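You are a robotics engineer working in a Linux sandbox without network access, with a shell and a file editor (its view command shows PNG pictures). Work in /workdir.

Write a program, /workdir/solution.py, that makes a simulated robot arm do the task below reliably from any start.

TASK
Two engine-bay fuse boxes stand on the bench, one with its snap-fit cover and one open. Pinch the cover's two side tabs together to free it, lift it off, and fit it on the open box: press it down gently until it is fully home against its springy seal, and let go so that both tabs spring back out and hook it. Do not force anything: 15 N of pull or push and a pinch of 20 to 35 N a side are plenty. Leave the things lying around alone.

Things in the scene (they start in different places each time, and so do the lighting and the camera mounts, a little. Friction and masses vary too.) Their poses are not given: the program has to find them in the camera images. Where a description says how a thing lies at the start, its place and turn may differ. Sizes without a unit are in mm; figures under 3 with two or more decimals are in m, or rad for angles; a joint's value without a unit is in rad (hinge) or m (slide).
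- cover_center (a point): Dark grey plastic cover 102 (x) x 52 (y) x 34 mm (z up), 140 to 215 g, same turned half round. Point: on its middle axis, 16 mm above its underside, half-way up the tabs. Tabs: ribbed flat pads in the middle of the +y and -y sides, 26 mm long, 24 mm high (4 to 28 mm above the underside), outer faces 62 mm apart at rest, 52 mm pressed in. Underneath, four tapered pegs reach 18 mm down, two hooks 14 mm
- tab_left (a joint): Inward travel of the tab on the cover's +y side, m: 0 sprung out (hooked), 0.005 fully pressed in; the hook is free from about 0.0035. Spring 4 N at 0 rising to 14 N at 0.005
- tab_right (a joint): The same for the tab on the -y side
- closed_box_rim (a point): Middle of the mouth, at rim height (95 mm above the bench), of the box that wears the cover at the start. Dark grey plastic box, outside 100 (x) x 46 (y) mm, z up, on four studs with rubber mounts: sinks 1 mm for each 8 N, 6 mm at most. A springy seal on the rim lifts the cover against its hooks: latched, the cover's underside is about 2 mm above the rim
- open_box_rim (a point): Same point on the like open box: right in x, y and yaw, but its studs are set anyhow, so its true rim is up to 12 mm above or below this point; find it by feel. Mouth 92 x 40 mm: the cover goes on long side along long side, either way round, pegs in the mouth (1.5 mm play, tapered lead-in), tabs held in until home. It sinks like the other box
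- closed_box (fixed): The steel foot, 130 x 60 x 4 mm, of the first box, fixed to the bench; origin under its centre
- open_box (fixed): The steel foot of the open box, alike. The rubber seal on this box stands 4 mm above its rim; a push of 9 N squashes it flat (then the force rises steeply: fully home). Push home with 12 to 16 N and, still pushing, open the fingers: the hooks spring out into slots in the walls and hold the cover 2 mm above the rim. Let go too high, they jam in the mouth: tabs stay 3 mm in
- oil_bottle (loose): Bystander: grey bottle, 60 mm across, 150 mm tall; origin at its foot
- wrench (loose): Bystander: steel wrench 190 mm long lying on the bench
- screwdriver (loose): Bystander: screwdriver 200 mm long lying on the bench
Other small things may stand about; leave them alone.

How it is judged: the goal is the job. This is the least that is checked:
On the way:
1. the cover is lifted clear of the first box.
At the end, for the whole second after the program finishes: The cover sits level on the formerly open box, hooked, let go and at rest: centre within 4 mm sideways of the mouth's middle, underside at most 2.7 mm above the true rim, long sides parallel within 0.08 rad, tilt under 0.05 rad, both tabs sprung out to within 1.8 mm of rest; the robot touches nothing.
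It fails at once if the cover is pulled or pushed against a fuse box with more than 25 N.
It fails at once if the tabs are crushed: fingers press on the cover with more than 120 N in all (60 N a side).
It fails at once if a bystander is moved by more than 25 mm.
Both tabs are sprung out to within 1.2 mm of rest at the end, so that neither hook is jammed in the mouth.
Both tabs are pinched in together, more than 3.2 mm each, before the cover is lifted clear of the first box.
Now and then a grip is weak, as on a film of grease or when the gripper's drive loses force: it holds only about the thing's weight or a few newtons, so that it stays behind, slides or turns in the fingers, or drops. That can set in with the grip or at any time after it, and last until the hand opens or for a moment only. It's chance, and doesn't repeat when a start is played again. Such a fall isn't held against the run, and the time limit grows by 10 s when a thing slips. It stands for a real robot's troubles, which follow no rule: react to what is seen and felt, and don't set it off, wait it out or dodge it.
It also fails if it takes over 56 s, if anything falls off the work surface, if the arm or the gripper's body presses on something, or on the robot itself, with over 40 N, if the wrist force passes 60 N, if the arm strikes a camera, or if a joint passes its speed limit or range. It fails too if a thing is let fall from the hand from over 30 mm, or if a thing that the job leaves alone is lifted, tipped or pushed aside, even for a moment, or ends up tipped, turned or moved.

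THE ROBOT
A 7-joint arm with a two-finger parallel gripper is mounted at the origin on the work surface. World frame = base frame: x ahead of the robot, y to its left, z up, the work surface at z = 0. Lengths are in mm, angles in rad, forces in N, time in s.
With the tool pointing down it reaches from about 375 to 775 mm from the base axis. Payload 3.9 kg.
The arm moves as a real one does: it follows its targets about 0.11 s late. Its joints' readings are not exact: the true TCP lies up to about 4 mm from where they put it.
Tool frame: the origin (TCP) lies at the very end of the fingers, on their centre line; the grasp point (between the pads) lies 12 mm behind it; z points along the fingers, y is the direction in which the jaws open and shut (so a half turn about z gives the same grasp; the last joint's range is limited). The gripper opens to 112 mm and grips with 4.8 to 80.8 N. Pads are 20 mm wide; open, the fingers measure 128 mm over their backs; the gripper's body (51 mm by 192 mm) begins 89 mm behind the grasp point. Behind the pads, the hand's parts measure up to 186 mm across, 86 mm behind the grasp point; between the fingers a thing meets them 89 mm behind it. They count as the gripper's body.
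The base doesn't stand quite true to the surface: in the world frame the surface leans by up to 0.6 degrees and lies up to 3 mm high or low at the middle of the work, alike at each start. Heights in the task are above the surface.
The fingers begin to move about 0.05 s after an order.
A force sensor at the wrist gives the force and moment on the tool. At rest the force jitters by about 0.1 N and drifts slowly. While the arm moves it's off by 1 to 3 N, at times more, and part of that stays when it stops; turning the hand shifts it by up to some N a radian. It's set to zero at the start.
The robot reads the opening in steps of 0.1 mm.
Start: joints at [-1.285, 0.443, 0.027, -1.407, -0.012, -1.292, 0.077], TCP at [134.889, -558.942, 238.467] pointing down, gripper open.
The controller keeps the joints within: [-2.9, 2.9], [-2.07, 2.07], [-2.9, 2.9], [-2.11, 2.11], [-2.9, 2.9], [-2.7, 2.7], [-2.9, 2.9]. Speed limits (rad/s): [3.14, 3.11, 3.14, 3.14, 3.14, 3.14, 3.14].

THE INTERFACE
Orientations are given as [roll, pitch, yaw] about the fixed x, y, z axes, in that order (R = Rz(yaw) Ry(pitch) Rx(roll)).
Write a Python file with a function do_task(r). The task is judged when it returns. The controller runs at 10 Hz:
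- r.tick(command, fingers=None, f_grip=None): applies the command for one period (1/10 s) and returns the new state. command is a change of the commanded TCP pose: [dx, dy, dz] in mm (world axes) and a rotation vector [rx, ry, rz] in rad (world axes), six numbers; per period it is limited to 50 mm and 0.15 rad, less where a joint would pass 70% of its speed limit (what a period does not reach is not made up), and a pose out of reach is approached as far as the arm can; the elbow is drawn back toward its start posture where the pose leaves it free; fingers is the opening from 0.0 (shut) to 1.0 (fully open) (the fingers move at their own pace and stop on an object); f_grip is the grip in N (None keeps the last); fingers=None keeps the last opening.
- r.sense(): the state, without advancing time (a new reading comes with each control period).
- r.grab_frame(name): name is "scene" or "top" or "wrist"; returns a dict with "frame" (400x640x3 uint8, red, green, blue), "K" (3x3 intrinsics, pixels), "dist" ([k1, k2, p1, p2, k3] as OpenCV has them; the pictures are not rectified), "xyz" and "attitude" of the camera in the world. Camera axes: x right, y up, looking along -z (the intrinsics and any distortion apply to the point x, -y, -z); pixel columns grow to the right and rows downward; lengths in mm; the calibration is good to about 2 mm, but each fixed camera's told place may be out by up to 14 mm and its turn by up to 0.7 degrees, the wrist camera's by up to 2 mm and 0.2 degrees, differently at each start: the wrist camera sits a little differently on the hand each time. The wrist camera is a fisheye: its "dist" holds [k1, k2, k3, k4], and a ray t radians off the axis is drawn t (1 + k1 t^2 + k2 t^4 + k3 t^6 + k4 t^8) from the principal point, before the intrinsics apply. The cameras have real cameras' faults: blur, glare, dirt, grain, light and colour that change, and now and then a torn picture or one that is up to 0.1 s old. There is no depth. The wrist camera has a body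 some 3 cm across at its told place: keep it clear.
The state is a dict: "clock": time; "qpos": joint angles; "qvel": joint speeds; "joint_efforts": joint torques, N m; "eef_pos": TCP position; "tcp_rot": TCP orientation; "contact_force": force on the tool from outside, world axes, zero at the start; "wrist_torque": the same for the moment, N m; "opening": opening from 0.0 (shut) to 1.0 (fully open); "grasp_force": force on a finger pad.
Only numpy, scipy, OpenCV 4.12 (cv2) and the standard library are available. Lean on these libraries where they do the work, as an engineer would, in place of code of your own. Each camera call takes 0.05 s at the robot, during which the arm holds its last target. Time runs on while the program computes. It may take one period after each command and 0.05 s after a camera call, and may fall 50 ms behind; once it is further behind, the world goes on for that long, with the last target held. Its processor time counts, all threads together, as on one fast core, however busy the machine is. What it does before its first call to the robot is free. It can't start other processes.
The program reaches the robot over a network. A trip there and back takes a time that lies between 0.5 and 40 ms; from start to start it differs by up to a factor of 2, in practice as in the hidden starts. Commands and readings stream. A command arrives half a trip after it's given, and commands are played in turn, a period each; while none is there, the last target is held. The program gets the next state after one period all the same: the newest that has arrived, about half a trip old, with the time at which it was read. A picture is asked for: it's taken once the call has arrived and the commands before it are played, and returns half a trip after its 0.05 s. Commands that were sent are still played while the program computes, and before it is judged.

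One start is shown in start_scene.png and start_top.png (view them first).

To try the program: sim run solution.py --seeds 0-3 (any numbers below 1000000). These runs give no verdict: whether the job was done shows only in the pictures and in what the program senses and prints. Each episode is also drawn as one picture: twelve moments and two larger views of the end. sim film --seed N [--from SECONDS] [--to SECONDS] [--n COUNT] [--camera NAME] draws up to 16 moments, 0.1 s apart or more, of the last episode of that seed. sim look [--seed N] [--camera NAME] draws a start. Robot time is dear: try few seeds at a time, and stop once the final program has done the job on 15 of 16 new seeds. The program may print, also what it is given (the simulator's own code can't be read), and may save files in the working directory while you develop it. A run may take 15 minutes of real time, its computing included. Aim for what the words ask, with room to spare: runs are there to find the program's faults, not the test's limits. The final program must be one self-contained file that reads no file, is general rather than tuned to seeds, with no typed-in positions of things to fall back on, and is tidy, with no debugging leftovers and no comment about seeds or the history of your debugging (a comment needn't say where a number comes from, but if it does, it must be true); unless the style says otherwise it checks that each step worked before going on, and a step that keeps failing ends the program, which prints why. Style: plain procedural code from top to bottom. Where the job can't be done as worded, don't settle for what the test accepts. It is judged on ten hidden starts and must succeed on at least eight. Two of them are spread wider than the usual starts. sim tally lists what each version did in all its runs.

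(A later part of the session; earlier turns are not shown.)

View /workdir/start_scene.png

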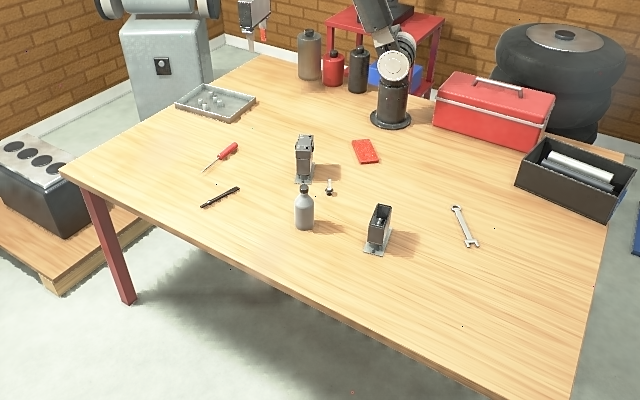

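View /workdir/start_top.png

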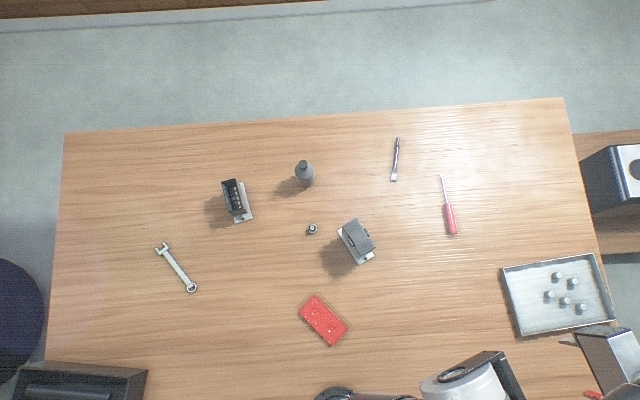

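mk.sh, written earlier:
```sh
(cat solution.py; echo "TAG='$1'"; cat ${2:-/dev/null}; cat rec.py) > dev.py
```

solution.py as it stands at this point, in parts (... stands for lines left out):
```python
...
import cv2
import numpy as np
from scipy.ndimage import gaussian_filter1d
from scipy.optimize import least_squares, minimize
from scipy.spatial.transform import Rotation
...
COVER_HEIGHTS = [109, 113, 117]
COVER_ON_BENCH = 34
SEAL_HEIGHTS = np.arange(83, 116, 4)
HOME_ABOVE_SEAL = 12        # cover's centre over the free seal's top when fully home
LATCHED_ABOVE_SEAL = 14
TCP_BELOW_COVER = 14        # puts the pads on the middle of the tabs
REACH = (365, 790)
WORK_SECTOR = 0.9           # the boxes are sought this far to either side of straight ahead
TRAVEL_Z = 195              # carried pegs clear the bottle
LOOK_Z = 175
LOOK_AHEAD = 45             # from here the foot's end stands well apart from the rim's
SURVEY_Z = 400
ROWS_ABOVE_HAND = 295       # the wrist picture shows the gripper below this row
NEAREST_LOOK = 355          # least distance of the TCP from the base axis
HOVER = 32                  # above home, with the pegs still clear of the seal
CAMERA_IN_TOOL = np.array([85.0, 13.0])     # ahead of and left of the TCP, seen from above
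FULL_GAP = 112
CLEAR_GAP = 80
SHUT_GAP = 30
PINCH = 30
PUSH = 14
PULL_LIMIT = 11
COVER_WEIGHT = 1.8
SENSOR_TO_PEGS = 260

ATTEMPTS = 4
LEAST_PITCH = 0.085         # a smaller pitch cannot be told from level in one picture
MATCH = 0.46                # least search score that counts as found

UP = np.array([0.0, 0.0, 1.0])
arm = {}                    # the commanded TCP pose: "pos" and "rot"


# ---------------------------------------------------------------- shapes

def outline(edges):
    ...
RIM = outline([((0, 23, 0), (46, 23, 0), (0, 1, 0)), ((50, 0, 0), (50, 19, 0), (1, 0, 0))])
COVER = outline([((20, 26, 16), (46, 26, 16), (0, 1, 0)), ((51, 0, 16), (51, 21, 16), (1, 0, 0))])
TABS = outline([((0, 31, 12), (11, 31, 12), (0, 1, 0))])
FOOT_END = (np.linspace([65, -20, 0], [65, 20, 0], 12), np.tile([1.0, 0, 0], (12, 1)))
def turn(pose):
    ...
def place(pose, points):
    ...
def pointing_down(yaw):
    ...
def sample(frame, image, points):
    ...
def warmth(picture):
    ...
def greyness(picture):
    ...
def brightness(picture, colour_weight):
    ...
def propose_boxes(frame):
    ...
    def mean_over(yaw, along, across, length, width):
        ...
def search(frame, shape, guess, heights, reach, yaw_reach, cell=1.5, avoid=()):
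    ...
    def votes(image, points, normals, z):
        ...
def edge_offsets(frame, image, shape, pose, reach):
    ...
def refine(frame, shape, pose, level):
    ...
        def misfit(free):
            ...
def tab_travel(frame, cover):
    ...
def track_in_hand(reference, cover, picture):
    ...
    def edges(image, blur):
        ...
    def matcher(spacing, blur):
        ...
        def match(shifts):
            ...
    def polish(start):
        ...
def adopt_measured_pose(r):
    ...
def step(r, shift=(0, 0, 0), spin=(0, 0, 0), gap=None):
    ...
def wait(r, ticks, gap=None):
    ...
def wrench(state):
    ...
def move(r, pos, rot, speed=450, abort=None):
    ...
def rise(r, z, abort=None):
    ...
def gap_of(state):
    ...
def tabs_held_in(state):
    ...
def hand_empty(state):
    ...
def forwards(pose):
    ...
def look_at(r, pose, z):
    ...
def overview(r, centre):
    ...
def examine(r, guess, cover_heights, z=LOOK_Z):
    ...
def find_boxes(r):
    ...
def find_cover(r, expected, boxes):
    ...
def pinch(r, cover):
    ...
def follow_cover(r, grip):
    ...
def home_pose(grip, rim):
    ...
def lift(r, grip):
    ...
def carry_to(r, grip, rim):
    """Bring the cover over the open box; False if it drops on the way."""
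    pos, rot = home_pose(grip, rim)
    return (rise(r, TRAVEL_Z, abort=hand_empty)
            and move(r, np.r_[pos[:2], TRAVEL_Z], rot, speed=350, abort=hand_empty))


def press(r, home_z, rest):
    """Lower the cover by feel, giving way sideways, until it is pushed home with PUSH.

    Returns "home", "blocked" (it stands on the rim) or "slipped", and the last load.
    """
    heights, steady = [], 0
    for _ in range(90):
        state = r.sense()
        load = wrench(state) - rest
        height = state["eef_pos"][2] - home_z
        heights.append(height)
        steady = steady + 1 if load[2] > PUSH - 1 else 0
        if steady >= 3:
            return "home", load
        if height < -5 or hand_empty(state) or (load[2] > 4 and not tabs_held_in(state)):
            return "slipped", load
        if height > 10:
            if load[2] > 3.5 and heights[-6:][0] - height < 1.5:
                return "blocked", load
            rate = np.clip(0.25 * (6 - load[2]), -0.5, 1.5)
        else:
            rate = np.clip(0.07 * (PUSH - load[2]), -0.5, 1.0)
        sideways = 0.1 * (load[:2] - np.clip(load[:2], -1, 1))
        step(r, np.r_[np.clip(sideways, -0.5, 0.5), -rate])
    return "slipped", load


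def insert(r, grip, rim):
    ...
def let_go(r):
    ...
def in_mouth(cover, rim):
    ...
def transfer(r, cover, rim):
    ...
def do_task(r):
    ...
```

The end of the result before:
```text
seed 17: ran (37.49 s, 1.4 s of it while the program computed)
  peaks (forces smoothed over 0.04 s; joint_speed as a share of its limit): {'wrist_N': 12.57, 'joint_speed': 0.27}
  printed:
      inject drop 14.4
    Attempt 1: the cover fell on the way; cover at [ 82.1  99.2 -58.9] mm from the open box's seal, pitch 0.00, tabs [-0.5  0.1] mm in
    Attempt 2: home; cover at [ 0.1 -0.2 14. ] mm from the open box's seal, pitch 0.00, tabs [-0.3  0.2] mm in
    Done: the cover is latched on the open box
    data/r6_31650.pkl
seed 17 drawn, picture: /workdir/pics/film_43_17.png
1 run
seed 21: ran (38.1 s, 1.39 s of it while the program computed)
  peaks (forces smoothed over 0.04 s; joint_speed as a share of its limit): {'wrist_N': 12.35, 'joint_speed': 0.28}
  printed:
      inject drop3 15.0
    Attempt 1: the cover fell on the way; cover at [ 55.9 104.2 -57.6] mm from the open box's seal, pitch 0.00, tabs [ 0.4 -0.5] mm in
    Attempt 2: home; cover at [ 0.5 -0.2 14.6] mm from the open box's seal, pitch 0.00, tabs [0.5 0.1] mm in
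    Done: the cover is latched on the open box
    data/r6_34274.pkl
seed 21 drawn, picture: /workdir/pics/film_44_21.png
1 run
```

```bash
cd /workdir; python3 - <<'E'
s=open('solution.py').read()
s=s.replace("-24:9:3","-30:9:3")
s=s.replace('''    pos, rot = home_pose(grip, rim)
    return (rise''','''    pos, rot = home_pose(grip, rim)
    if np.linalg.norm((pos - arm["pos"])[:2]) < 10:
        return True
    return (rise''')
s=s.replace('''    Returns "home", "blocked" (it stands on the rim) or "slipped", and the last load.''','''    Returns HOME, BLOCKED or SLIPPED, and the last force and moment on the cover.''')
s=s.replace('"home"','HOME').replace('"slipped"','SLIPPED').replace('"blocked"','BLOCKED')
s=s.replace('UP = np.array','''HOME = "the cover was pushed home"
BLOCKED = "a peg kept landing on the rim"
SLIPPED = "the cover slipped in the fingers"

UP = np.array''',1)
open('solution.py','w').write(s)
E
cat solution.py; awk 'length>120' solution.py
```

```text
"""Move the snap-fit cover from one fuse box to the other.

The top camera proposes where the boxes stand and the wrist camera measures them.
The cover is pinched, carried and pressed home by feel, and then inspected; if it
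slipped or did not latch, it is found again and gripped afresh.

Units are mm, rad, N and s. A thing's pose is [x, y, z, yaw, pitch].
"""
import cv2
import numpy as np
from scipy.ndimage import gaussian_filter1d
from scipy.optimize import least_squares, minimize
from scipy.spatial.transform import Rotation

# Heights of the cover's centre and of the seal's top above the bench.
COVER_HEIGHTS = [109, 113, 117]
COVER_ON_BENCH = 34
SEAL_HEIGHTS = np.arange(83, 116, 4)
HOME_ABOVE_SEAL = 12        # cover's centre over the free seal's top when fully home
LATCHED_ABOVE_SEAL = 14
TCP_BELOW_COVER = 14        # puts the pads on the middle of the tabs

REACH = (365, 790)
WORK_SECTOR = 0.9           # the boxes are sought this far to either side of straight ahead
TRAVEL_Z = 195              # carried pegs clear the bottle
LOOK_Z = 175
LOOK_AHEAD = 45             # from here the foot's end stands well apart from the rim's
SURVEY_Z = 400
ROWS_ABOVE_HAND = 295       # the wrist picture shows the gripper below this row
NEAREST_LOOK = 355          # least distance of the TCP from the base axis
HOVER = 32                  # above home, with the pegs still clear of the seal
CAMERA_IN_TOOL = np.array([85.0, 13.0])     # ahead of and left of the TCP, seen from above

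FULL_GAP = 112
CLEAR_GAP = 80
SHUT_GAP = 30
PINCH = 30
PUSH = 14
PULL_LIMIT = 11
COVER_WEIGHT = 1.8
SENSOR_TO_PEGS = 260

ATTEMPTS = 4
LEAST_PITCH = 0.085         # a smaller pitch cannot be told from level in one picture
MATCH = 0.46                # least search score that counts as found

HOME = "the cover was pushed home"
BLOCKED = "a peg kept landing on the rim"
SLIPPED = "the cover slipped in the fingers"

UP = np.array([0.0, 0.0, 1.0])
arm = {}                    # the commanded TCP pose: "pos" and "rot"


# ---------------------------------------------------------------- shapes

def outline(edges):
    """Points 5 mm apart, with outward normals, on edges mirrored in x and in y."""
    points, normals = [], []
    for start, end, normal in edges:
        count = round(np.linalg.norm(np.subtract(end, start)) / 5)
        line = np.linspace(start, end, 2 * count + 1)[1::2]
        for mirror in ([1, 1, 1], [-1, 1, 1], [1, -1, 1], [-1, -1, 1]):
            points.extend(line * mirror)
            normals.extend([np.multiply(normal, mirror)] * count)
    return np.array(points), np.array(normals, float)


RIM = outline([((0, 23, 0), (46, 23, 0), (0, 1, 0)), ((50, 0, 0), (50, 19, 0), (1, 0, 0))])
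COVER = outline([((20, 26, 16), (46, 26, 16), (0, 1, 0)), ((51, 0, 16), (51, 21, 16), (1, 0, 0))])
TABS = outline([((0, 31, 12), (11, 31, 12), (0, 1, 0))])
FOOT_END = (np.linspace([65, -20, 0], [65, 20, 0], 12), np.tile([1.0, 0, 0], (12, 1)))


def turn(pose):
    return Rotation.from_euler("yz", [pose[4], pose[3]])


def place(pose, points):
    """World coordinates of points given in a thing's own frame."""
    return points @ turn(pose).as_matrix().T + pose[:3]


def pointing_down(yaw):
    return Rotation.from_euler("xyz", [np.pi, 0, yaw])


# ---------------------------------------------------------------- vision

def sample(frame, image, points):
    """Values of an image of this frame at an (m, n, 3) array of world points."""
    to_world = Rotation.from_euler("xyz", frame["attitude"]).as_matrix() * [1, -1, -1]
    rays = (points - frame["xyz"]) @ to_world
    flat = (rays[..., :2] / rays[..., 2:]).reshape(-1, 1, 2)
    if len(frame["dist"]) == 4:
        pixels = cv2.fisheye.distortPoints(flat, frame["K"], frame["dist"])
    else:
        pixels, _ = cv2.projectPoints(rays.reshape(-1, 3), np.zeros(3), np.zeros(3), frame["K"], frame["dist"])
    pixels = pixels.reshape(*points.shape[:2], 2).astype(np.float32)
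    return cv2.remap(image, pixels, None, cv2.INTER_LINEAR, borderMode=cv2.BORDER_REPLICATE)


def warmth(picture):
    red, _, blue = cv2.split(picture.astype(np.float32) + 10)
    return np.log(red / blue)


def greyness(picture):
    """0 on the wooden bench, lit or shaded, rising to 1 on colourless things."""
    picture = cv2.GaussianBlur(picture, (0, 0), 0.8)
    small = cv2.resize(picture, None, fx=0.25, fy=0.25, interpolation=cv2.INTER_AREA)
    bench = warmth(cv2.resize(cv2.medianBlur(small, 21), picture.shape[1::-1]))
    return np.clip((bench - warmth(picture)) / (np.maximum(bench, 0) + 0.08), 0, 1)


def brightness(picture, colour_weight):
    """Low on the dark grey plastic and higher on steel; the colour weight raises wood, even in shade."""
    red, _, blue = cv2.split(picture.astype(np.float32))
    return cv2.GaussianBlur(np.maximum(red + colour_weight * (red - blue), 0), (0, 0), 0.7)


def propose_boxes(frame):
    """Rough poses of the three best box-sized grey patches; of the best two, the darker is first."""
    cell = 5.0
    x, y = np.mgrid[150:900:cell, -650:650:cell]
    grey = sample(frame, greyness(frame["frame"]), np.dstack([x, y, np.full_like(x, 60)]))
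    u, v = np.mgrid[-20:21, -20:21] * cell

    def mean_over(yaw, along, across, length, width):
        a = abs(u * np.cos(yaw) + v * np.sin(yaw) - along)
        b = abs(v * np.cos(yaw) - u * np.sin(yaw) - across)
        kernel = np.clip((length / 2 - a) / cell + 0.5, 0, 1) * np.clip((width / 2 - b) / cell + 0.5, 0, 1)
        return cv2.filter2D(grey, -1, kernel / kernel.sum())

    yaws = np.arange(-np.pi / 2, np.pi / 2, np.pi / 18)
    scores = []
    for yaw in yaws:
        inside = np.min([mean_over(yaw, along, 0, 40, 56) for along in (-40, 0, 40)], axis=0)
        beside = np.mean([mean_over(yaw, 0, across, 150, 18) for across in (-55, 55)], axis=0)
        beyond = np.mean([mean_over(yaw, along, 0, 18, 90) for along in (-85, 85)], axis=0)
        scores.append(inside - (beside + beyond) / 2)
    best, best_yaw = np.max(scores, axis=0), yaws[np.argmax(scores, axis=0)]
    best[(np.hypot(x, y) < REACH[0]) | (np.hypot(x, y) > REACH[1]) | (abs(np.arctan2(y, x)) > WORK_SECTOR)] = -1

    poses = []
    for _ in range(3):
        at = np.unravel_index(best.argmax(), best.shape)
        poses.append(np.array([x[at], y[at], 100, best_yaw[at], 0]))
        best[np.hypot(x - x[at], y - y[at]) < 90] = -1
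    lid = np.mgrid[-35:36:5, -12:13:4, 0:1][..., 0].T
    poses[:2] = sorted(poses[:2], key=lambda p: np.percentile(sample(frame, frame["frame"], place(p, lid)), 30))
    return poses


def search(frame, shape, guess, heights, reach, yaw_reach, cell=1.5, avoid=()):
    """Best (score, pose) of a level outline near a guess; a good match scores about 0.7.

    At box height the end of the steel foot is scored too, so that it is not taken for the outline's.
    """
    margin, half = int(72 / cell), int(reach / cell)
    u, v = np.mgrid[-half - margin:half + margin + 1, -half - margin:half + margin + 1] * cell
    yaws = guess[3] + np.linspace(-yaw_reach, yaw_reach, 2 * int(yaw_reach / (0.027 * cell)) + 1)
    size = 2 * half + 1

    def votes(image, points, normals, z):
        plan = sample(frame, image, np.dstack([guess[0] + u, guess[1] + v, np.full_like(u, z)]))
        gx, gy = np.gradient(cv2.GaussianBlur(plan, (0, 0), 0.8))
        strength = np.hypot(gx, gy) + 0.06
        gx, gy = gx / strength, gy / strength
        total = np.zeros((len(yaws), size, size), np.float32)
        for layer, yaw in zip(total, yaws):
            spin = Rotation.from_euler("z", yaw)
            corners = np.rint(spin.apply(points) / cell).astype(int) + margin
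            for (i, j, _), (nx, ny, _) in zip(corners, spin.apply(normals).astype(np.float32)):
                layer += nx * gx[i:i + size, j:j + size] + ny * gy[i:i + size, j:j + size]
        return total / len(points)

    light = brightness(frame["frame"], 2.5)
    light /= np.median(light[::4, ::4])
    points, normals = shape
    scores = np.array([votes(light, points, normals, z + points[0, 2]) for z in heights])
    if min(heights) > 2 * COVER_ON_BENCH:
        scores = 0.8 * scores + 0.2 * votes(-greyness(frame["frame"]), *FOOT_END, 4)
    for known in avoid:
        taken = np.hypot(guess[0] + u - known[0], guess[1] + v - known[1]) < 50
        scores[..., taken[margin:-margin, margin:-margin]] = 0
    k, a, i, j = np.unravel_index(scores.argmax(), scores.shape)
    pose = [guess[0] + (i - half) * cell, guess[1] + (j - half) * cell, heights[k], yaws[a], 0]
    return float(scores.max()), np.array(pose)


def edge_offsets(frame, image, shape, pose, reach):
    """How far outside each outline point the image rises most steeply."""
    points, normals = shape
    pitch = 0.25
    across = np.arange(-reach - pitch, reach + 1.5 * pitch, pitch)
    lines = points[:, None] + across[:, None] * normals[:, None]
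    profiles = sum(sample(frame, image, place(pose, lines + along * np.cross(normals, UP)[:, None]))
                   for along in range(-2, 3))
    slopes = gaussian_filter1d(profiles, 1.0, axis=1, order=1, mode="nearest")
    peak = slopes[:, 1:-1].argmax(axis=1) + 1
    a, b, c = (slopes[np.arange(len(points)), peak + k] for k in (-1, 0, 1))
    return across[peak] + pitch * np.clip((a - c) / np.minimum(2 * (a - 2 * b + c), -1e-6), -1, 1)


def refine(frame, shape, pose, level):
    """Fit an outline to the picture's edges; returns the pose and the share of points that agree."""
    points, normals = shape
    image = brightness(frame["frame"], 1.2)
    for reach in (3.0, 2.0, 1.5):
        seen = place(pose, points + edge_offsets(frame, image, shape, pose, reach)[:, None] * normals)

        def misfit(free):
            trial = np.r_[free, 0][:5]
            back = turn(trial).as_matrix()
            eye, rays = (frame["xyz"] - trial[:3]) @ back, (seen - frame["xyz"]) @ back
            hits = eye + rays * ((points[:, 2] - eye[2]) / rays[:, 2])[:, None]
            return ((hits - points) * normals).sum(axis=1)

        fit = least_squares(misfit, pose[:4] if level else pose, loss="cauchy", f_scale=0.35,
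                            x_scale="jac", ftol=1e-4)
        pose = np.r_[fit.x, 0][:5]
    return pose, np.mean(abs(fit.fun) < 0.6)


def tab_travel(frame, cover):
    """How far each tab stands in from its rest, going by where grey gives way to wood."""
    offsets = edge_offsets(frame, warmth(cv2.GaussianBlur(frame["frame"], (0, 0), 0.8)), TABS, cover, 4.5)
    return np.array([-np.median(offsets[TABS[0][:, 1] * side > 0]) for side in (1, -1)])


def track_in_hand(reference, cover, picture):
    """Pose of the held cover, as if the hand still stood where it took the reference picture.

    The edges on the cover's top are matched with the reference; returns (pose, correlation).
    """
    def edges(image, blur):
        grey = cv2.GaussianBlur(np.log(brightness(image, 0.6) + 25), (0, 0), 0.6)
        slopes = np.dstack([np.tanh(abs(g) / 0.04) for g in np.gradient(grey)])
        return cv2.GaussianBlur(slopes, (0, 0), blur) - cv2.GaussianBlur(slopes, (0, 0), 6)

    def matcher(spacing, blur):
        x, y = np.meshgrid(np.r_[-27:-16:spacing, 17:53:spacing], np.r_[-28:28.1:spacing])
        top = np.c_[x.ravel(), y.ravel(), np.full(x.size, 17)]
        model = sample(reference, edges(reference["frame"], blur), place(cover, top)[None]).ravel()
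        model = (model - model.mean()) / model.std()
        image = edges(picture, blur)

        def match(shifts):
            shifts = np.atleast_2d(shifts)
            spins = Rotation.from_euler("y", shifts[:, 3] / 40).as_matrix()
            moved = top @ spins.transpose(0, 2, 1) + shifts[:, None, :3]
            seen = sample(reference, image, place(cover, moved)).reshape(len(shifts), -1)
            return seen @ model / (seen.std(axis=1) * model.size + 1e-9)
        return match

    fine = matcher(1.0, 0.9)

    def polish(start):
        return minimize(lambda s: 0.003 * abs(s[2:]).sum() - fine(s)[0], start, method="Nelder-Mead",
                        options={"initial_simplex": start + np.r_[np.zeros((1, 4)), np.eye(4)],
                                 "xatol": 0.1, "fatol": 1e-3})

    fit = polish(np.zeros(4))
    if -fit.fun < 0.6:
        grid = np.mgrid[-6:7:2, 0:1, -30:9:3, -14:15:2].reshape(4, -1).T
        ranked = grid[np.argsort(-matcher(2.0, 2.0)(grid))]
        fit = min([fit] + [polish(start) for start in ranked[:3]], key=lambda f: f.fun)
    return np.r_[place(cover, fit.x[:3]), cover[3], cover[4] + fit.x[3] / 40], fine(fit.x)[0]


# ---------------------------------------------------------------- motion

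def adopt_measured_pose(r):
    state = r.sense()
    arm.update(pos=np.array(state["eef_pos"]), rot=Rotation.from_euler("xyz", state["tcp_rot"]))


def step(r, shift=(0, 0, 0), spin=(0, 0, 0), gap=None):
    arm.update(pos=arm["pos"] + shift, rot=Rotation.from_rotvec(spin) * arm["rot"])
    return r.tick(np.r_[shift, spin], None if gap is None else gap / FULL_GAP, PINCH)


def wait(r, ticks, gap=None):
    """Hold still; returns the mean force and moment over the last three ticks."""
    return np.mean([wrench(step(r, gap=gap)) for _ in range(ticks)][-3:], axis=0)


def wrench(state):
    return np.r_[state["contact_force"], state["wrist_torque"]]


def move(r, pos, rot, speed=450, abort=None):
    """Go smoothly to a pose along an arc round the base; False if abort(state) ended it early."""
    start, end = (np.array([np.hypot(p[0], p[1]), np.arctan2(p[1], p[0]), p[2]]) for p in (arm["pos"], pos))
    length = np.linalg.norm((end - start) * [1, (start[0] + end[0]) / 2, 1])
    spin = (rot * arm["rot"].inv()).as_rotvec()
    seconds = max(1.5 * length / speed, np.sqrt(length / 150), 1.3 * np.linalg.norm(spin), 0.1)
    t = np.linspace(0, 1, int(np.ceil(10 * seconds)) + 1)
    progress = t * t * (3 - 2 * t)
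    for done, share in zip(progress[1:], np.diff(progress)):
        radius, bearing, z = start + done * (end - start)
        state = step(r, [radius * np.cos(bearing), radius * np.sin(bearing), z] - arm["pos"], share * spin)
        if abort and abort(state):
            return False
    return True


def rise(r, z, abort=None):
    return move(r, np.r_[arm["pos"][:2], max(z, arm["pos"][2])], arm["rot"], abort=abort)


def gap_of(state):
    return state["opening"] * FULL_GAP


def tabs_held_in(state):
    return 49.5 < gap_of(state) < 54


def hand_empty(state):
    return gap_of(state) < 38


# ---------------------------------------------------------------- finding things

def forwards(pose):
    """The same level pose, turned half round if need be, so that its x axis leads away from the robot."""
    return np.r_[pose[:3], (pose[3] + np.pi / 2) % np.pi - np.pi / 2, 0]


def look_at(r, pose, z):
    """Wrist picture taken from over a thing's long axis, some way ahead of its centre."""
    pos = place(np.r_[pose[:2], z, pose[3], 0], np.r_[[LOOK_AHEAD, 0] - CAMERA_IN_TOOL, 0])
    pos[:2] *= max(1, NEAREST_LOOK / np.hypot(pos[0], pos[1]))
    for _ in range(2):
        move(r, pos, pointing_down(pose[3]))
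        wait(r, 4)
        if np.linalg.norm(r.sense()["eef_pos"] - pos) < 10:
            break
        adopt_measured_pose(r)
    return r.grab_frame("wrist")


def overview(r, centre):
    """Wrist picture of a wide area, without the part that shows the gripper."""
    frame = look_at(r, centre, SURVEY_Z)
    return dict(frame, frame=frame["frame"][:ROWS_ABOVE_HAND])


def examine(r, guess, cover_heights, z=LOOK_Z):
    """Look closely at a place and measure the cover or the open box, whichever stands there.

    Returns its shape, its median pose in three pictures and those pictures, or None.
    """
    frame = look_at(r, guess, z)
    matches = []
    for shape, heights in ((COVER, cover_heights), (RIM, SEAL_HEIGHTS)):
        _, rough = search(frame, shape, guess, heights[1::2], reach=45, yaw_reach=np.pi / 2, cell=2.5)
        matches.append((*search(frame, shape, rough, heights, reach=9, yaw_reach=0.09), shape, heights))
    score, rough, shape, heights = max(matches, key=lambda match: match[0])
    if score < MATCH:
        return None

    rough = forwards(refine(frame, shape, rough, level=True)[0])
    ahead, aside, _ = turn(rough).inv().apply(frame["xyz"] - rough[:3])
    if abs(ahead - LOOK_AHEAD) > 6 or abs(aside) > 5 or abs(rough[3] - guess[3]) > 0.1:
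        look_at(r, rough, z)
    frames, poses = [], []
    for _ in range(3):
        step(r)
        frames.append(r.grab_frame("wrist"))
    for frame in frames:
        _, start = search(frame, shape, rough, heights, reach=9, yaw_reach=0.05)
        pose, agree = refine(frame, shape, start, level=shape is RIM)
        if 0 < abs(pose[4]) < LEAST_PITCH:
            pose, agree = refine(frame, shape, pose, level=True)
        if agree > 0.7:
            poses.append(pose)
    return (shape, np.median(poses, axis=0), frames) if poses else None


def find_boxes(r):
    """Poses of the cover and of the open box's seal; None for one that is not found."""
    frames = [r.grab_frame("top") for _ in range(3)]
    steady = dict(frames[0], frame=np.sort([frame["frame"] for frame in frames], axis=0)[1])
    guesses = propose_boxes(steady)
    middle = np.array([np.mean(REACH), 0, 0, 0, 0])
    cover = rim = None
    for _ in range(5):
        if guesses:
            guess = guesses.pop(0)
        else:
            shape, heights = (RIM, SEAL_HEIGHTS) if rim is None else (COVER, COVER_HEIGHTS)
            known = [pose for pose in (cover, rim) if pose is not None]
            _, guess = search(overview(r, middle), shape, middle, heights[1::3], 380, np.pi / 2, cell=3, avoid=known)
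        found = examine(r, guess, COVER_HEIGHTS)
        if found and found[0] is COVER:
            cover = found[1]
        elif found:
            rim = found[1]
        if cover is not None and rim is not None:
            break
    return cover, rim


def find_cover(r, expected, boxes):
    """Look for the cover where it is expected and, failing that, on the bench and on the nearer box.

    Returns its pose and its tabs' travel, or None.
    """
    found = None
    if expected is not None:
        found = examine(r, expected, expected[2] + np.arange(-4, 21, 4), max(LOOK_Z, expected[2] + 60))
    if not found or found[0] is not COVER:
        here = forwards(np.r_[arm["pos"], arm["rot"].as_euler("xyz")[2], 0])
        rise(r, TRAVEL_Z)
        frame = overview(r, here)
        score, on_bench = search(frame, COVER, here, [COVER_ON_BENCH], 220, np.pi / 2, cell=3, avoid=boxes)
        box = min(boxes, key=lambda box: np.linalg.norm(box[:2] - here[:2]))
        places = [(forwards(on_bench), np.arange(10, 60, 5)), (box, box[2] + np.arange(10, 39, 4))]
        for guess, heights in places if score > MATCH else places[::-1]:
            found = examine(r, guess, heights, TRAVEL_Z)
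            if found and found[0] is COVER:
                break
        else:
            return None
    _, cover, frames = found
    travels = [tab_travel(frame, refine(frame, COVER, cover, level=cover[4] == 0)[0]) for frame in frames]
    return cover, np.median(travels, axis=0)


# ---------------------------------------------------------------- handling the cover

def pinch(r, cover):
    """Close the fingers on the tabs, giving way sideways so that both go in together.

    Returns the grip (what is needed to follow the cover in the hand), or None.
    """
    rot = pointing_down(cover[3])
    move(r, np.r_[cover[:2], max(cover[2] + 35, 150)], rot)
    rest = wait(r, 2)
    if not move(r, cover[:3] - TCP_BELOW_COVER * UP, rot, speed=110,
                abort=lambda state: np.linalg.norm((wrench(state) - rest)[:3]) > 8):
        return None
    rest = wait(r, 4, gap=72)
    grip = {"frame": r.grab_frame("wrist"), "tcp": r.sense()["eef_pos"], "rot": rot,
            "cover": cover, "held": cover, "rest": rest}
    jaw_axis = rot.apply([0, 1, 0])
    for gap in [60] * 5 + [56] * 3 + [SHUT_GAP] * 4:
        side_force = (wrench(r.sense()) - rest)[:3] @ jaw_axis
        state = step(r, np.clip(0.08 * side_force, -0.6, 0.6) * jaw_axis, gap=gap)
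    if not tabs_held_in(state):
        return None
    follow_cover(r, grip)
    return grip


def follow_cover(r, grip):
    """Update where the cover sits in the hand; returns how far it has moved since last time."""
    for _ in range(2):
        pose, correlation = track_in_hand(grip["frame"], grip["cover"], r.grab_frame("wrist")["frame"])
        if correlation > 0.4:
            change, grip["held"] = pose - grip["held"], pose
            return np.linalg.norm(change * [1, 1, 1, 0, 40])
    return 0


def home_pose(grip, rim):
    """The TCP pose that puts the held cover fully home on a box."""
    carry = turn(rim) * turn(grip["held"]).inv()
    return rim[:3] + HOME_ABOVE_SEAL * UP + carry.apply(grip["tcp"] - grip["held"][:3]), carry * grip["rot"]


def lift(r, grip):
    """Draw the cover up gently; False if it is caught or does not come along."""
    for rate in [1, 2] + [2.5] * 5:
        state = step(r, rate * UP)
        if (grip["rest"] - wrench(state))[2] > PULL_LIMIT or not tabs_held_in(state):
            return False
    if follow_cover(r, grip) > 3:
        return False
    return move(r, arm["pos"] + 20 * UP, arm["rot"], speed=50,
                abort=lambda state: (grip["rest"] - wrench(state))[2] > PULL_LIMIT or hand_empty(state))


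def carry_to(r, grip, rim):
    """Bring the cover over the open box; False if it drops on the way."""
    pos, rot = home_pose(grip, rim)
    if np.linalg.norm((pos - arm["pos"])[:2]) < 10:
        return True
    return (rise(r, TRAVEL_Z, abort=hand_empty)
            and move(r, np.r_[pos[:2], TRAVEL_Z], rot, speed=350, abort=hand_empty))


def press(r, home_z, rest):
    """Lower the cover by feel, giving way sideways, until it is pushed home with PUSH.

    Returns HOME, BLOCKED or SLIPPED, and the last force and moment on the cover.
    """
    heights, steady = [], 0
    for _ in range(90):
        state = r.sense()
        load = wrench(state) - rest
        height = state["eef_pos"][2] - home_z
        heights.append(height)
        steady = steady + 1 if load[2] > PUSH - 1 else 0
        if steady >= 3:
            return HOME, load
        if height < -5 or hand_empty(state) or (load[2] > 4 and not tabs_held_in(state)):
            return SLIPPED, load
        if height > 10:
            if load[2] > 3.5 and heights[-6:][0] - height < 1.5:
                return BLOCKED, load
            rate = np.clip(0.25 * (6 - load[2]), -0.5, 1.5)
        else:
            rate = np.clip(0.07 * (PUSH - load[2]), -0.5, 1.0)
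        sideways = 0.1 * (load[:2] - np.clip(load[:2], -1, 1))
        step(r, np.r_[np.clip(sideways, -0.5, 0.5), -rate])
    return SLIPPED, load


def insert(r, grip, rim):
    """Lead the pegs into the mouth and push the cover home, stepping aside if a peg lands on the rim."""
    aim = rim.copy()
    follow_cover(r, grip)
    for _ in range(3):
        pos, rot = home_pose(grip, aim)
        if not move(r, pos + HOVER * UP, rot, abort=hand_empty):
            return SLIPPED
        if follow_cover(r, grip) > 1:
            pos, rot = home_pose(grip, aim)
            move(r, pos + HOVER * UP, rot)
        outcome, load = press(r, pos[2], wait(r, 5))
        if outcome != BLOCKED:
            break
        force, moment = turn(rim).inv().apply(load.reshape(2, 3))
        contact = np.array([-1000 * moment[1] - SENSOR_TO_PEGS * force[0],
                            1000 * moment[0] - SENSOR_TO_PEGS * force[1]]) / force[2]
        aim[:3] = place(aim, np.r_[-np.clip(contact / [16, 8], -2.5, 2.5), 0])
    return outcome


def let_go(r):
    wait(r, 5, gap=CLEAR_GAP)
    rise(r, max(arm["pos"][2] + 45, 160))


def in_mouth(cover, rim):
    """The cover lies level with its pegs well into this box."""
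    skew = abs(np.sin(cover[3] - rim[3]))
    return (np.linalg.norm(cover[:2] - rim[:2]) < 3.5 and skew < 0.06 and abs(cover[4]) < LEAST_PITCH
            and cover[2] - rim[2] < HOME_ABOVE_SEAL + 10)


def transfer(r, cover, rim):
    """One go at getting the cover home on the open box.

    Returns how it ended and where the cover should now be (None if it fell).
    """
    seated = rim + np.r_[LATCHED_ABOVE_SEAL * UP, 0, 0]
    grip = pinch(r, cover)
    if grip is None:
        return "the tabs could not be pinched", cover
    if in_mouth(cover, rim):
        outcome, _ = press(r, home_pose(grip, rim)[0][2], grip["rest"] - COVER_WEIGHT * np.r_[UP, 0, 0, 0])
        return outcome, seated
    if not lift(r, grip):
        return "the cover did not come up with the hand", cover
    if not carry_to(r, grip, rim):
        return "the cover fell on the way", None
    return insert(r, grip, rim), seated


def do_task(r):
    adopt_measured_pose(r)
    step(r, gap=CLEAR_GAP)
    cover, rim = find_boxes(r)
    if cover is None or rim is None:
        print("Stopped: could not find the", "cover" if cover is None else "open box")
        return

    boxes = [cover - np.r_[LATCHED_ABOVE_SEAL * UP, 0, 0], rim]
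    for attempt in range(1, ATTEMPTS + 1):
        outcome, expected = transfer(r, cover, rim)
        let_go(r)
        found = find_cover(r, expected, boxes)
        if found is None:
            print(f"Stopped: {outcome}, and the cover cannot be found lying upright")
            return
        cover, tabs = found
        print(f"Attempt {attempt}: {outcome}; cover at {(cover - rim)[:3].round(1)} mm from the open box's seal, "
              f"pitch {cover[4]:.2f}, tabs {tabs.round(1)} mm in")
        if in_mouth(cover, rim) and tabs.max() < 1.2:
            print("Done: the cover is latched on the open box")
            return
        if cover[2] < COVER_ON_BENCH - 9:
            print("Stopped: the cover has fallen over and its tabs cannot be pinched from above")
            return
    print(f"Stopped: the cover is not latched after {ATTEMPTS} attempts")
```

```bash
cd /workdir; python3 - <<'E'
s=open('solution.py').read()
s=s.replace("""    pitch = 0.25
    across = np.arange(-reach - pitch, reach + 1.5 * pitch, pitch)""","""    spacing = 0.25
    across = np.arange(-reach - spacing, reach + 1.5 * spacing, spacing)""").replace("across[peak] + pitch *","across[peak] + spacing *")
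s=s.replace("    The edges on the cover's top are matched with the reference; returns (pose, correlation).\n","    The edges on the cover's top are matched with the reference over shifts [x, y, z, pitch * PITCH_LEVER].\n    Returns the pose and the correlation.\n")
s=s.replace("[:, 3] / 40","[:, 3] / PITCH_LEVER").replace("fit.x[3] / 40","fit.x[3] / PITCH_LEVER").replace("[1, 1, 1, 0, 40]","[1, 1, 1, 0, PITCH_LEVER]")
s=s.replace("MATCH = 0.46","PITCH_LEVER = 40            # turns a pitch into the travel of the cover's ends\nMATCH = 0.46")
s=s.replace("REACH = (365","# Where the hand works and looks from.\nREACH = (365").replace("FULL_GAP = 112","# Finger gaps and forces.\nFULL_GAP = 112").replace("SENSOR_TO_PEGS = 260","SENSOR_TO_PEGS = 260        # lever from the wrist sensor to the pegs' tips")
s=s.replace("        force, moment = turn(rim)","        # The moment tells which peg is in contact; step away from that side.\n        force, moment = turn(rim)")
s=s.replace("        if height > 10:\n","        if height > 10:     # the pegs are still finding the mouth\n")
open('solution.py','w').write(s)
E
sim run solution.py --seeds 100-107
```

```text
seed 100: ran (24.06 s, 0.72 s of it while the program computed)
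  peaks (forces smoothed over 0.04 s; joint_speed as a share of its limit): {'wrist_N': 12.25, 'joint_speed': 0.53}
  printed:
    Attempt 1: the cover was pushed home; cover at [ 0.1  0.6 15.2] mm from the open box's seal, pitch 0.00, tabs [-0.3 -0. ] mm in
    Done: the cover is latched on the open box
seed 101: ran (24.26 s, 0.68 s of it while the program computed)
  peaks (forces smoothed over 0.04 s; joint_speed as a share of its limit): {'wrist_N': 13.23, 'joint_speed': 0.24}
  printed:
    Attempt 1: the cover was pushed home; cover at [-0.7 -0.6 15.7] mm from the open box's seal, pitch 0.00, tabs [ 0.6 -0.1] mm in
    Done: the cover is latched on the open box
seed 102: ran (25.85 s, 0.72 s of it while the program computed)
  peaks (forces smoothed over 0.04 s; joint_speed as a share of its limit): {'wrist_N': 13.0, 'joint_speed': 0.26}
  printed:
    Attempt 1: the cover was pushed home; cover at [-0.3  0.  14.6] mm from the open box's seal, pitch 0.00, tabs [-0.1  0.2] mm in
    Done: the cover is latched on the open box
seed 103: ran (24.17 s, 0.71 s of it while the program computed)
  peaks (forces smoothed over 0.04 s; joint_speed as a share of its limit): {'wrist_N': 12.31, 'joint_speed': 0.3}
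  printed:
    Attempt 1: the cover was pushed home; cover at [-0.7 -0.6 14.8] mm from the open box's seal, pitch 0.00, tabs [0.3 0.3] mm in
    Done: the cover is latched on the open box
seed 104: ran (24.34 s, 0.67 s of it while the program computed)
  peaks (forces smoothed over 0.04 s; joint_speed as a share of its limit): {'wrist_N': 12.71, 'joint_speed': 0.27}
  printed:
    Attempt 1: the cover was pushed home; cover at [-0.8  0.1 15.3] mm from the open box's seal, pitch 0.00, tabs [0.5 0.1] mm in
    Done: the cover is latched on the open box
seed 105: ran (24.98 s, 0.72 s of it while the program computed)
  peaks (forces smoothed over 0.04 s; joint_speed as a share of its limit): {'wrist_N': 13.16, 'joint_speed': 0.27}
  printed:
    Attempt 1: the cover was pushed home; cover at [-0.1  0.  15.3] mm from the open box's seal, pitch 0.00, tabs [ 0.1 -0.2] mm in
    Done: the cover is latched on the open box
seed 106: ran (25.08 s, 0.72 s of it while the program computed)
  peaks (forces smoothed over 0.04 s; joint_speed as a share of its limit): {'wrist_N': 13.81, 'joint_speed': 0.26}
  printed:
    Attempt 1: the cover was pushed home; cover at [-0.2 -0.6 15.1] mm from the open box's seal, pitch 0.00, tabs [0.3 0.6] mm in
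    Done: the cover is latched on the open box
seed 107: ran (24.64 s, 0.76 s of it while the program computed)
  peaks (forces smoothed over 0.04 s; joint_speed as a share of its limit): {'wrist_N': 12.44, 'joint_speed': 0.29}
  printed:
    Attempt 1: the cover was pushed home; cover at [-0.5 -0.5 14.3] mm from the open box's seal, pitch 0.00, tabs [-0.1 -0.1] mm in
    Done: the cover is latched on the open box
seed 100 drawn, picture: /workdir/pics/film_52_100.png
seed 101 drawn, picture: /workdir/pics/film_52_101.png
seed 102 drawn, picture: /workdir/pics/film_52_102.png
seed 103 drawn, picture: /workdir/pics/film_52_103.png
seed 104 drawn, picture: /workdir/pics/film_52_104.png
seed 105 drawn, picture: /workdir/pics/film_52_105.png
seed 106 drawn, picture: /workdir/pics/film_52_106.png
seed 107 drawn, picture: /workdir/pics/film_52_107.png
8 run
```

```bash
cd /workdir; sim run solution.py --seeds 108-115 | grep -v drawn; python3 - <<'E'
import cv2,glob,numpy as np
ims=[]
for s in range(100,116):
    a=cv2.imread(sorted(glob.glob(f'pics/film_*_{s}.png'))[-1]); ims.append(a[695:975,170:430])
cv2.imwrite('m.png',np.vstack([np.hstack(ims[i:i+4]) for i in range(0,16,4)]))
E
```

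View /workdir/m.png

View /workdir/pics/film_52_100.png

```text
seed 108: ran (24.18 s, 0.75 s of it while the program computed)
  peaks (forces smoothed over 0.04 s; joint_speed as a share of its limit): {'wrist_N': 12.2, 'joint_speed': 0.4}
  printed:
    Attempt 1: the cover was pushed home; cover at [ 0.3  0.4 15.7] mm from the open box's seal, pitch 0.00, tabs [0.4 0.4] mm in
    Done: the cover is latched on the open box
seed 109: ran (24.93 s, 0.96 s of it while the program computed)
  peaks (forces smoothed over 0.04 s; joint_speed as a share of its limit): {'wrist_N': 11.53, 'joint_speed': 0.21}
  printed:
    Attempt 1: the cover was pushed home; cover at [-0.4 -0.3 14.9] mm from the open box's seal, pitch 0.00, tabs [0.1 0.2] mm in
    Done: the cover is latched on the open box
seed 110: ran (25.93 s, 0.85 s of it while the program computed)
  peaks (forces smoothed over 0.04 s; joint_speed as a share of its limit): {'wrist_N': 11.77, 'joint_speed': 0.21}
  printed:
    Attempt 1: the cover was pushed home; cover at [-0.3 -0.7 15.2] mm from the open box's seal, pitch 0.00, tabs [ 0. -0.] mm in
    Done: the cover is latched on the open box
seed 111: ran (25.36 s, 0.62 s of it while the program computed)
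  peaks (forces smoothed over 0.04 s; joint_speed as a share of its limit): {'wrist_N': 13.0, 'joint_speed': 0.3}
  printed:
    Attempt 1: the cover was pushed home; cover at [-0.  -0.1 14.2] mm from the open box's seal, pitch 0.00, tabs [0.3 0.2] mm in
    Done: the cover is latched on the open box
seed 112: ran (24.76 s, 0.43 s of it while the program computed)
  peaks (forces smoothed over 0.04 s; joint_speed as a share of its limit): {'wrist_N': 13.13, 'joint_speed': 0.31}
  printed:
    Attempt 1: the cover was pushed home; cover at [ 0.2  0.4 14.1] mm from the open box's seal, pitch 0.00, tabs [ 0.3 -0. ] mm in
    Done: the cover is latched on the open box
seed 113: ran (23.72 s, 0.61 s of it while the program computed)
  peaks (forces smoothed over 0.04 s; joint_speed as a share of its limit): {'wrist_N': 14.06, 'joint_speed': 0.21}
  printed:
    Attempt 1: the cover was pushed home; cover at [-0.1 -0.5 14. ] mm from the open box's seal, pitch 0.00, tabs [0.3 0.4] mm in
    Done: the cover is latched on the open box
seed 114: ran (24.46 s, 0.68 s of it while the program computed)
  peaks (forces smoothed over 0.04 s; joint_speed as a share of its limit): {'wrist_N': 12.69, 'joint_speed': 0.22}
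  printed:
    Attempt 1: the cover was pushed home; cover at [-0.1 -0.6 14.6] mm from the open box's seal, pitch 0.00, tabs [0.2 0. ] mm in
    Done: the cover is latched on the open box
seed 115: ran (25.81 s, 0.68 s of it while the program computed)
  peaks (forces smoothed over 0.04 s; joint_speed as a share of its limit): {'wrist_N': 11.79, 'joint_speed': 0.35}
  printed:
    Attempt 1: the cover was pushed home; cover at [ 0.3  0.  14.8] mm from the open box's seal, pitch 0.00, tabs [0.2 0. ] mm in
    Done: the cover is latched on the open box
8 run
```

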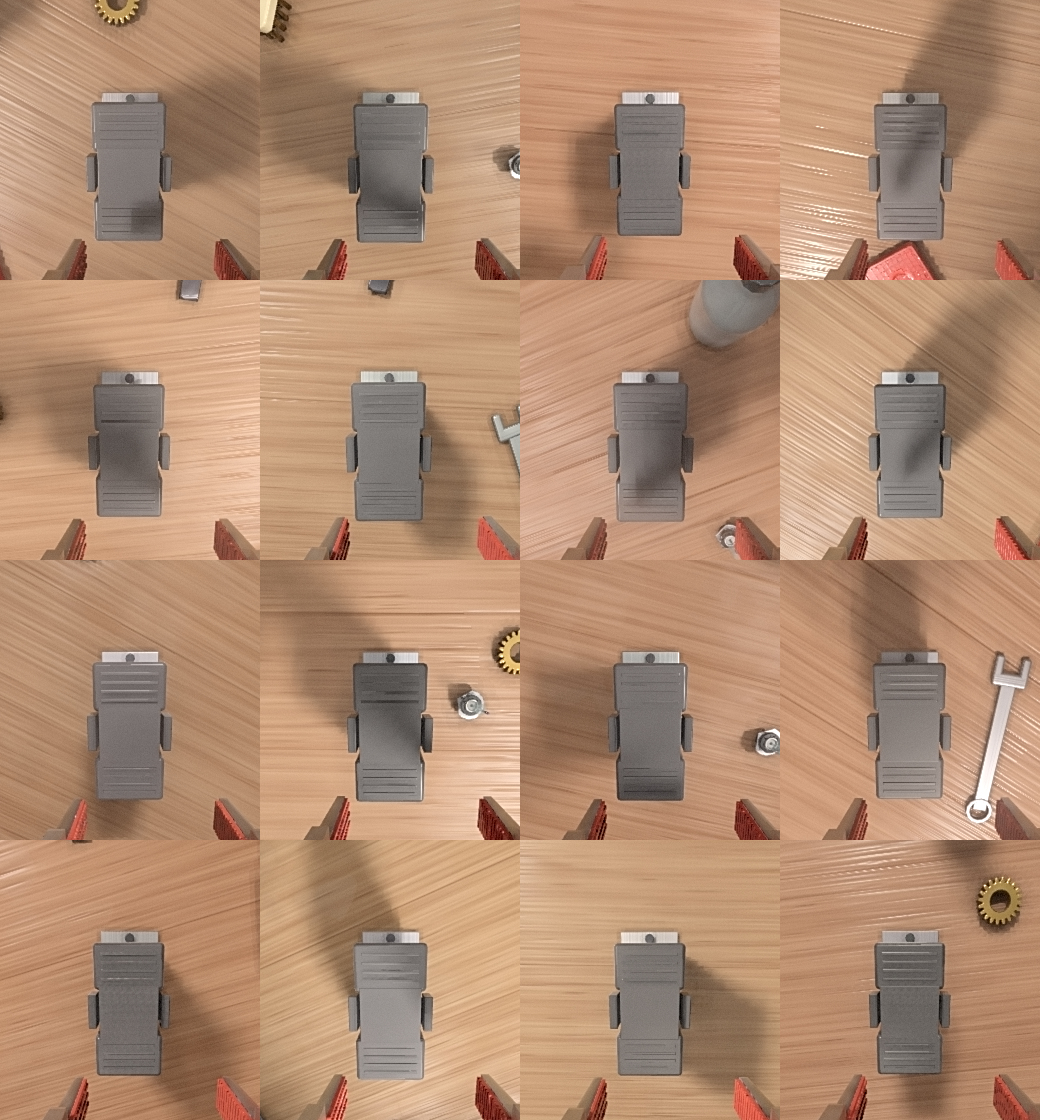

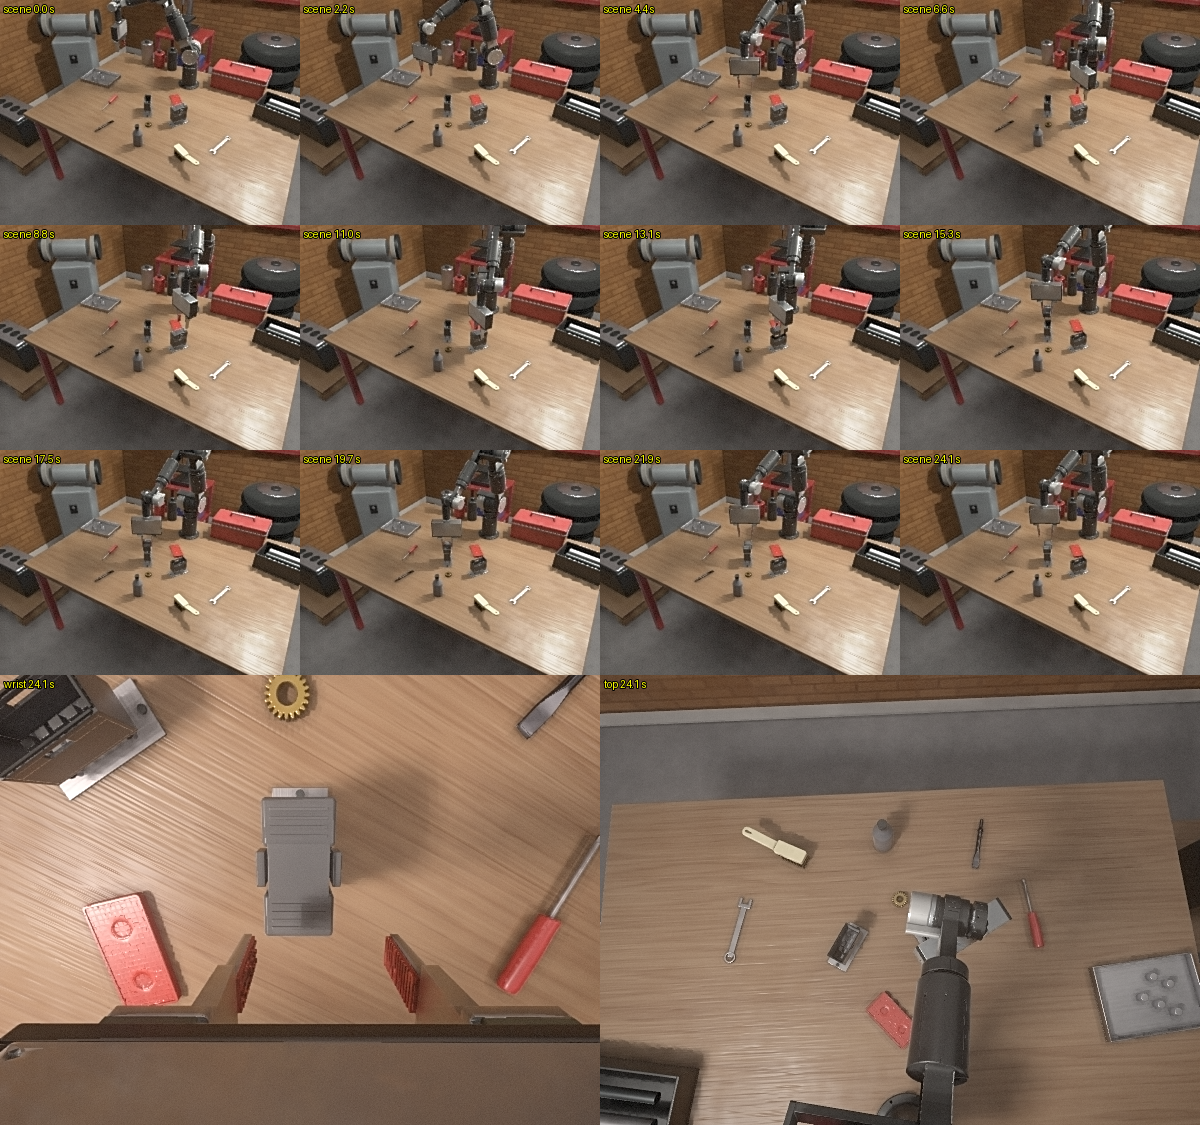

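```bash
cd /workdir; sim tally | tail -30; mkdir -p dev && mv dev.py ex1.py grab.py inj.py lib.py rec.py seg.py show.py t.py v1_body.py mk.sh modes.txt cmp.pkl m.png data dev/; rm -rf __pycache__; ls; grep -nE "open\(|pickle|seed" solution.py
```

```text
version 1, grab.py: 2 runs, on seeds 0-1; peak wrist force 0 N, highest fall 0 mm, largest shift of a thing to be left alone 0 mm
version 2, ex1.py: 1 runs, on seeds 1; peak wrist force 2 N, highest fall 0 mm, largest shift of a thing to be left alone 0 mm
version 3, grab.py: 12 runs, on seeds 2-13; peak wrist force 0 N, highest fall 0 mm, largest shift of a thing to be left alone 0 mm
version 4, dev.py: 1 runs, on seeds 1; peak wrist force 13 N, highest fall 0 mm, largest shift of a thing to be left alone 0 mm
version 5, dev.py: 6 runs, on seeds 0,4,7,11-13; peak wrist force 14 N, highest fall 0 mm, largest shift of a thing to be left alone 0 mm
version 6, dev.py: 4 runs, on seeds 0,2,7,12; peak wrist force 12 N, highest fall 0 mm, largest shift of a thing to be left alone 0 mm
version 7, dev.py: 6 runs, on seeds 0,2-3,5-6,8; peak wrist force 15 N, highest fall 0 mm, largest shift of a thing to be left alone 0 mm
version 8, dev.py: 6 runs, on seeds 14-19; peak wrist force 13 N, highest fall 127 mm, largest shift of a thing to be left alone 0 mm
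version 9, dev.py: 4 runs, on seeds 17,20-22; peak wrist force 7 N, highest fall 131 mm, largest shift of a thing to be left alone 0 mm
version 10, dev.py: 2 runs, on seeds 17,21; peak wrist force 13 N, highest fall 130 mm, largest shift of a thing to be left alone 0 mm
version 11, solution.py as it stands: 16 runs, on seeds 100-115; peak wrist force 14 N, highest fall 0 mm, largest shift of a thing to be left alone 0 mm
dev
pics
solution.py
start_scene.png
start_top.png
```

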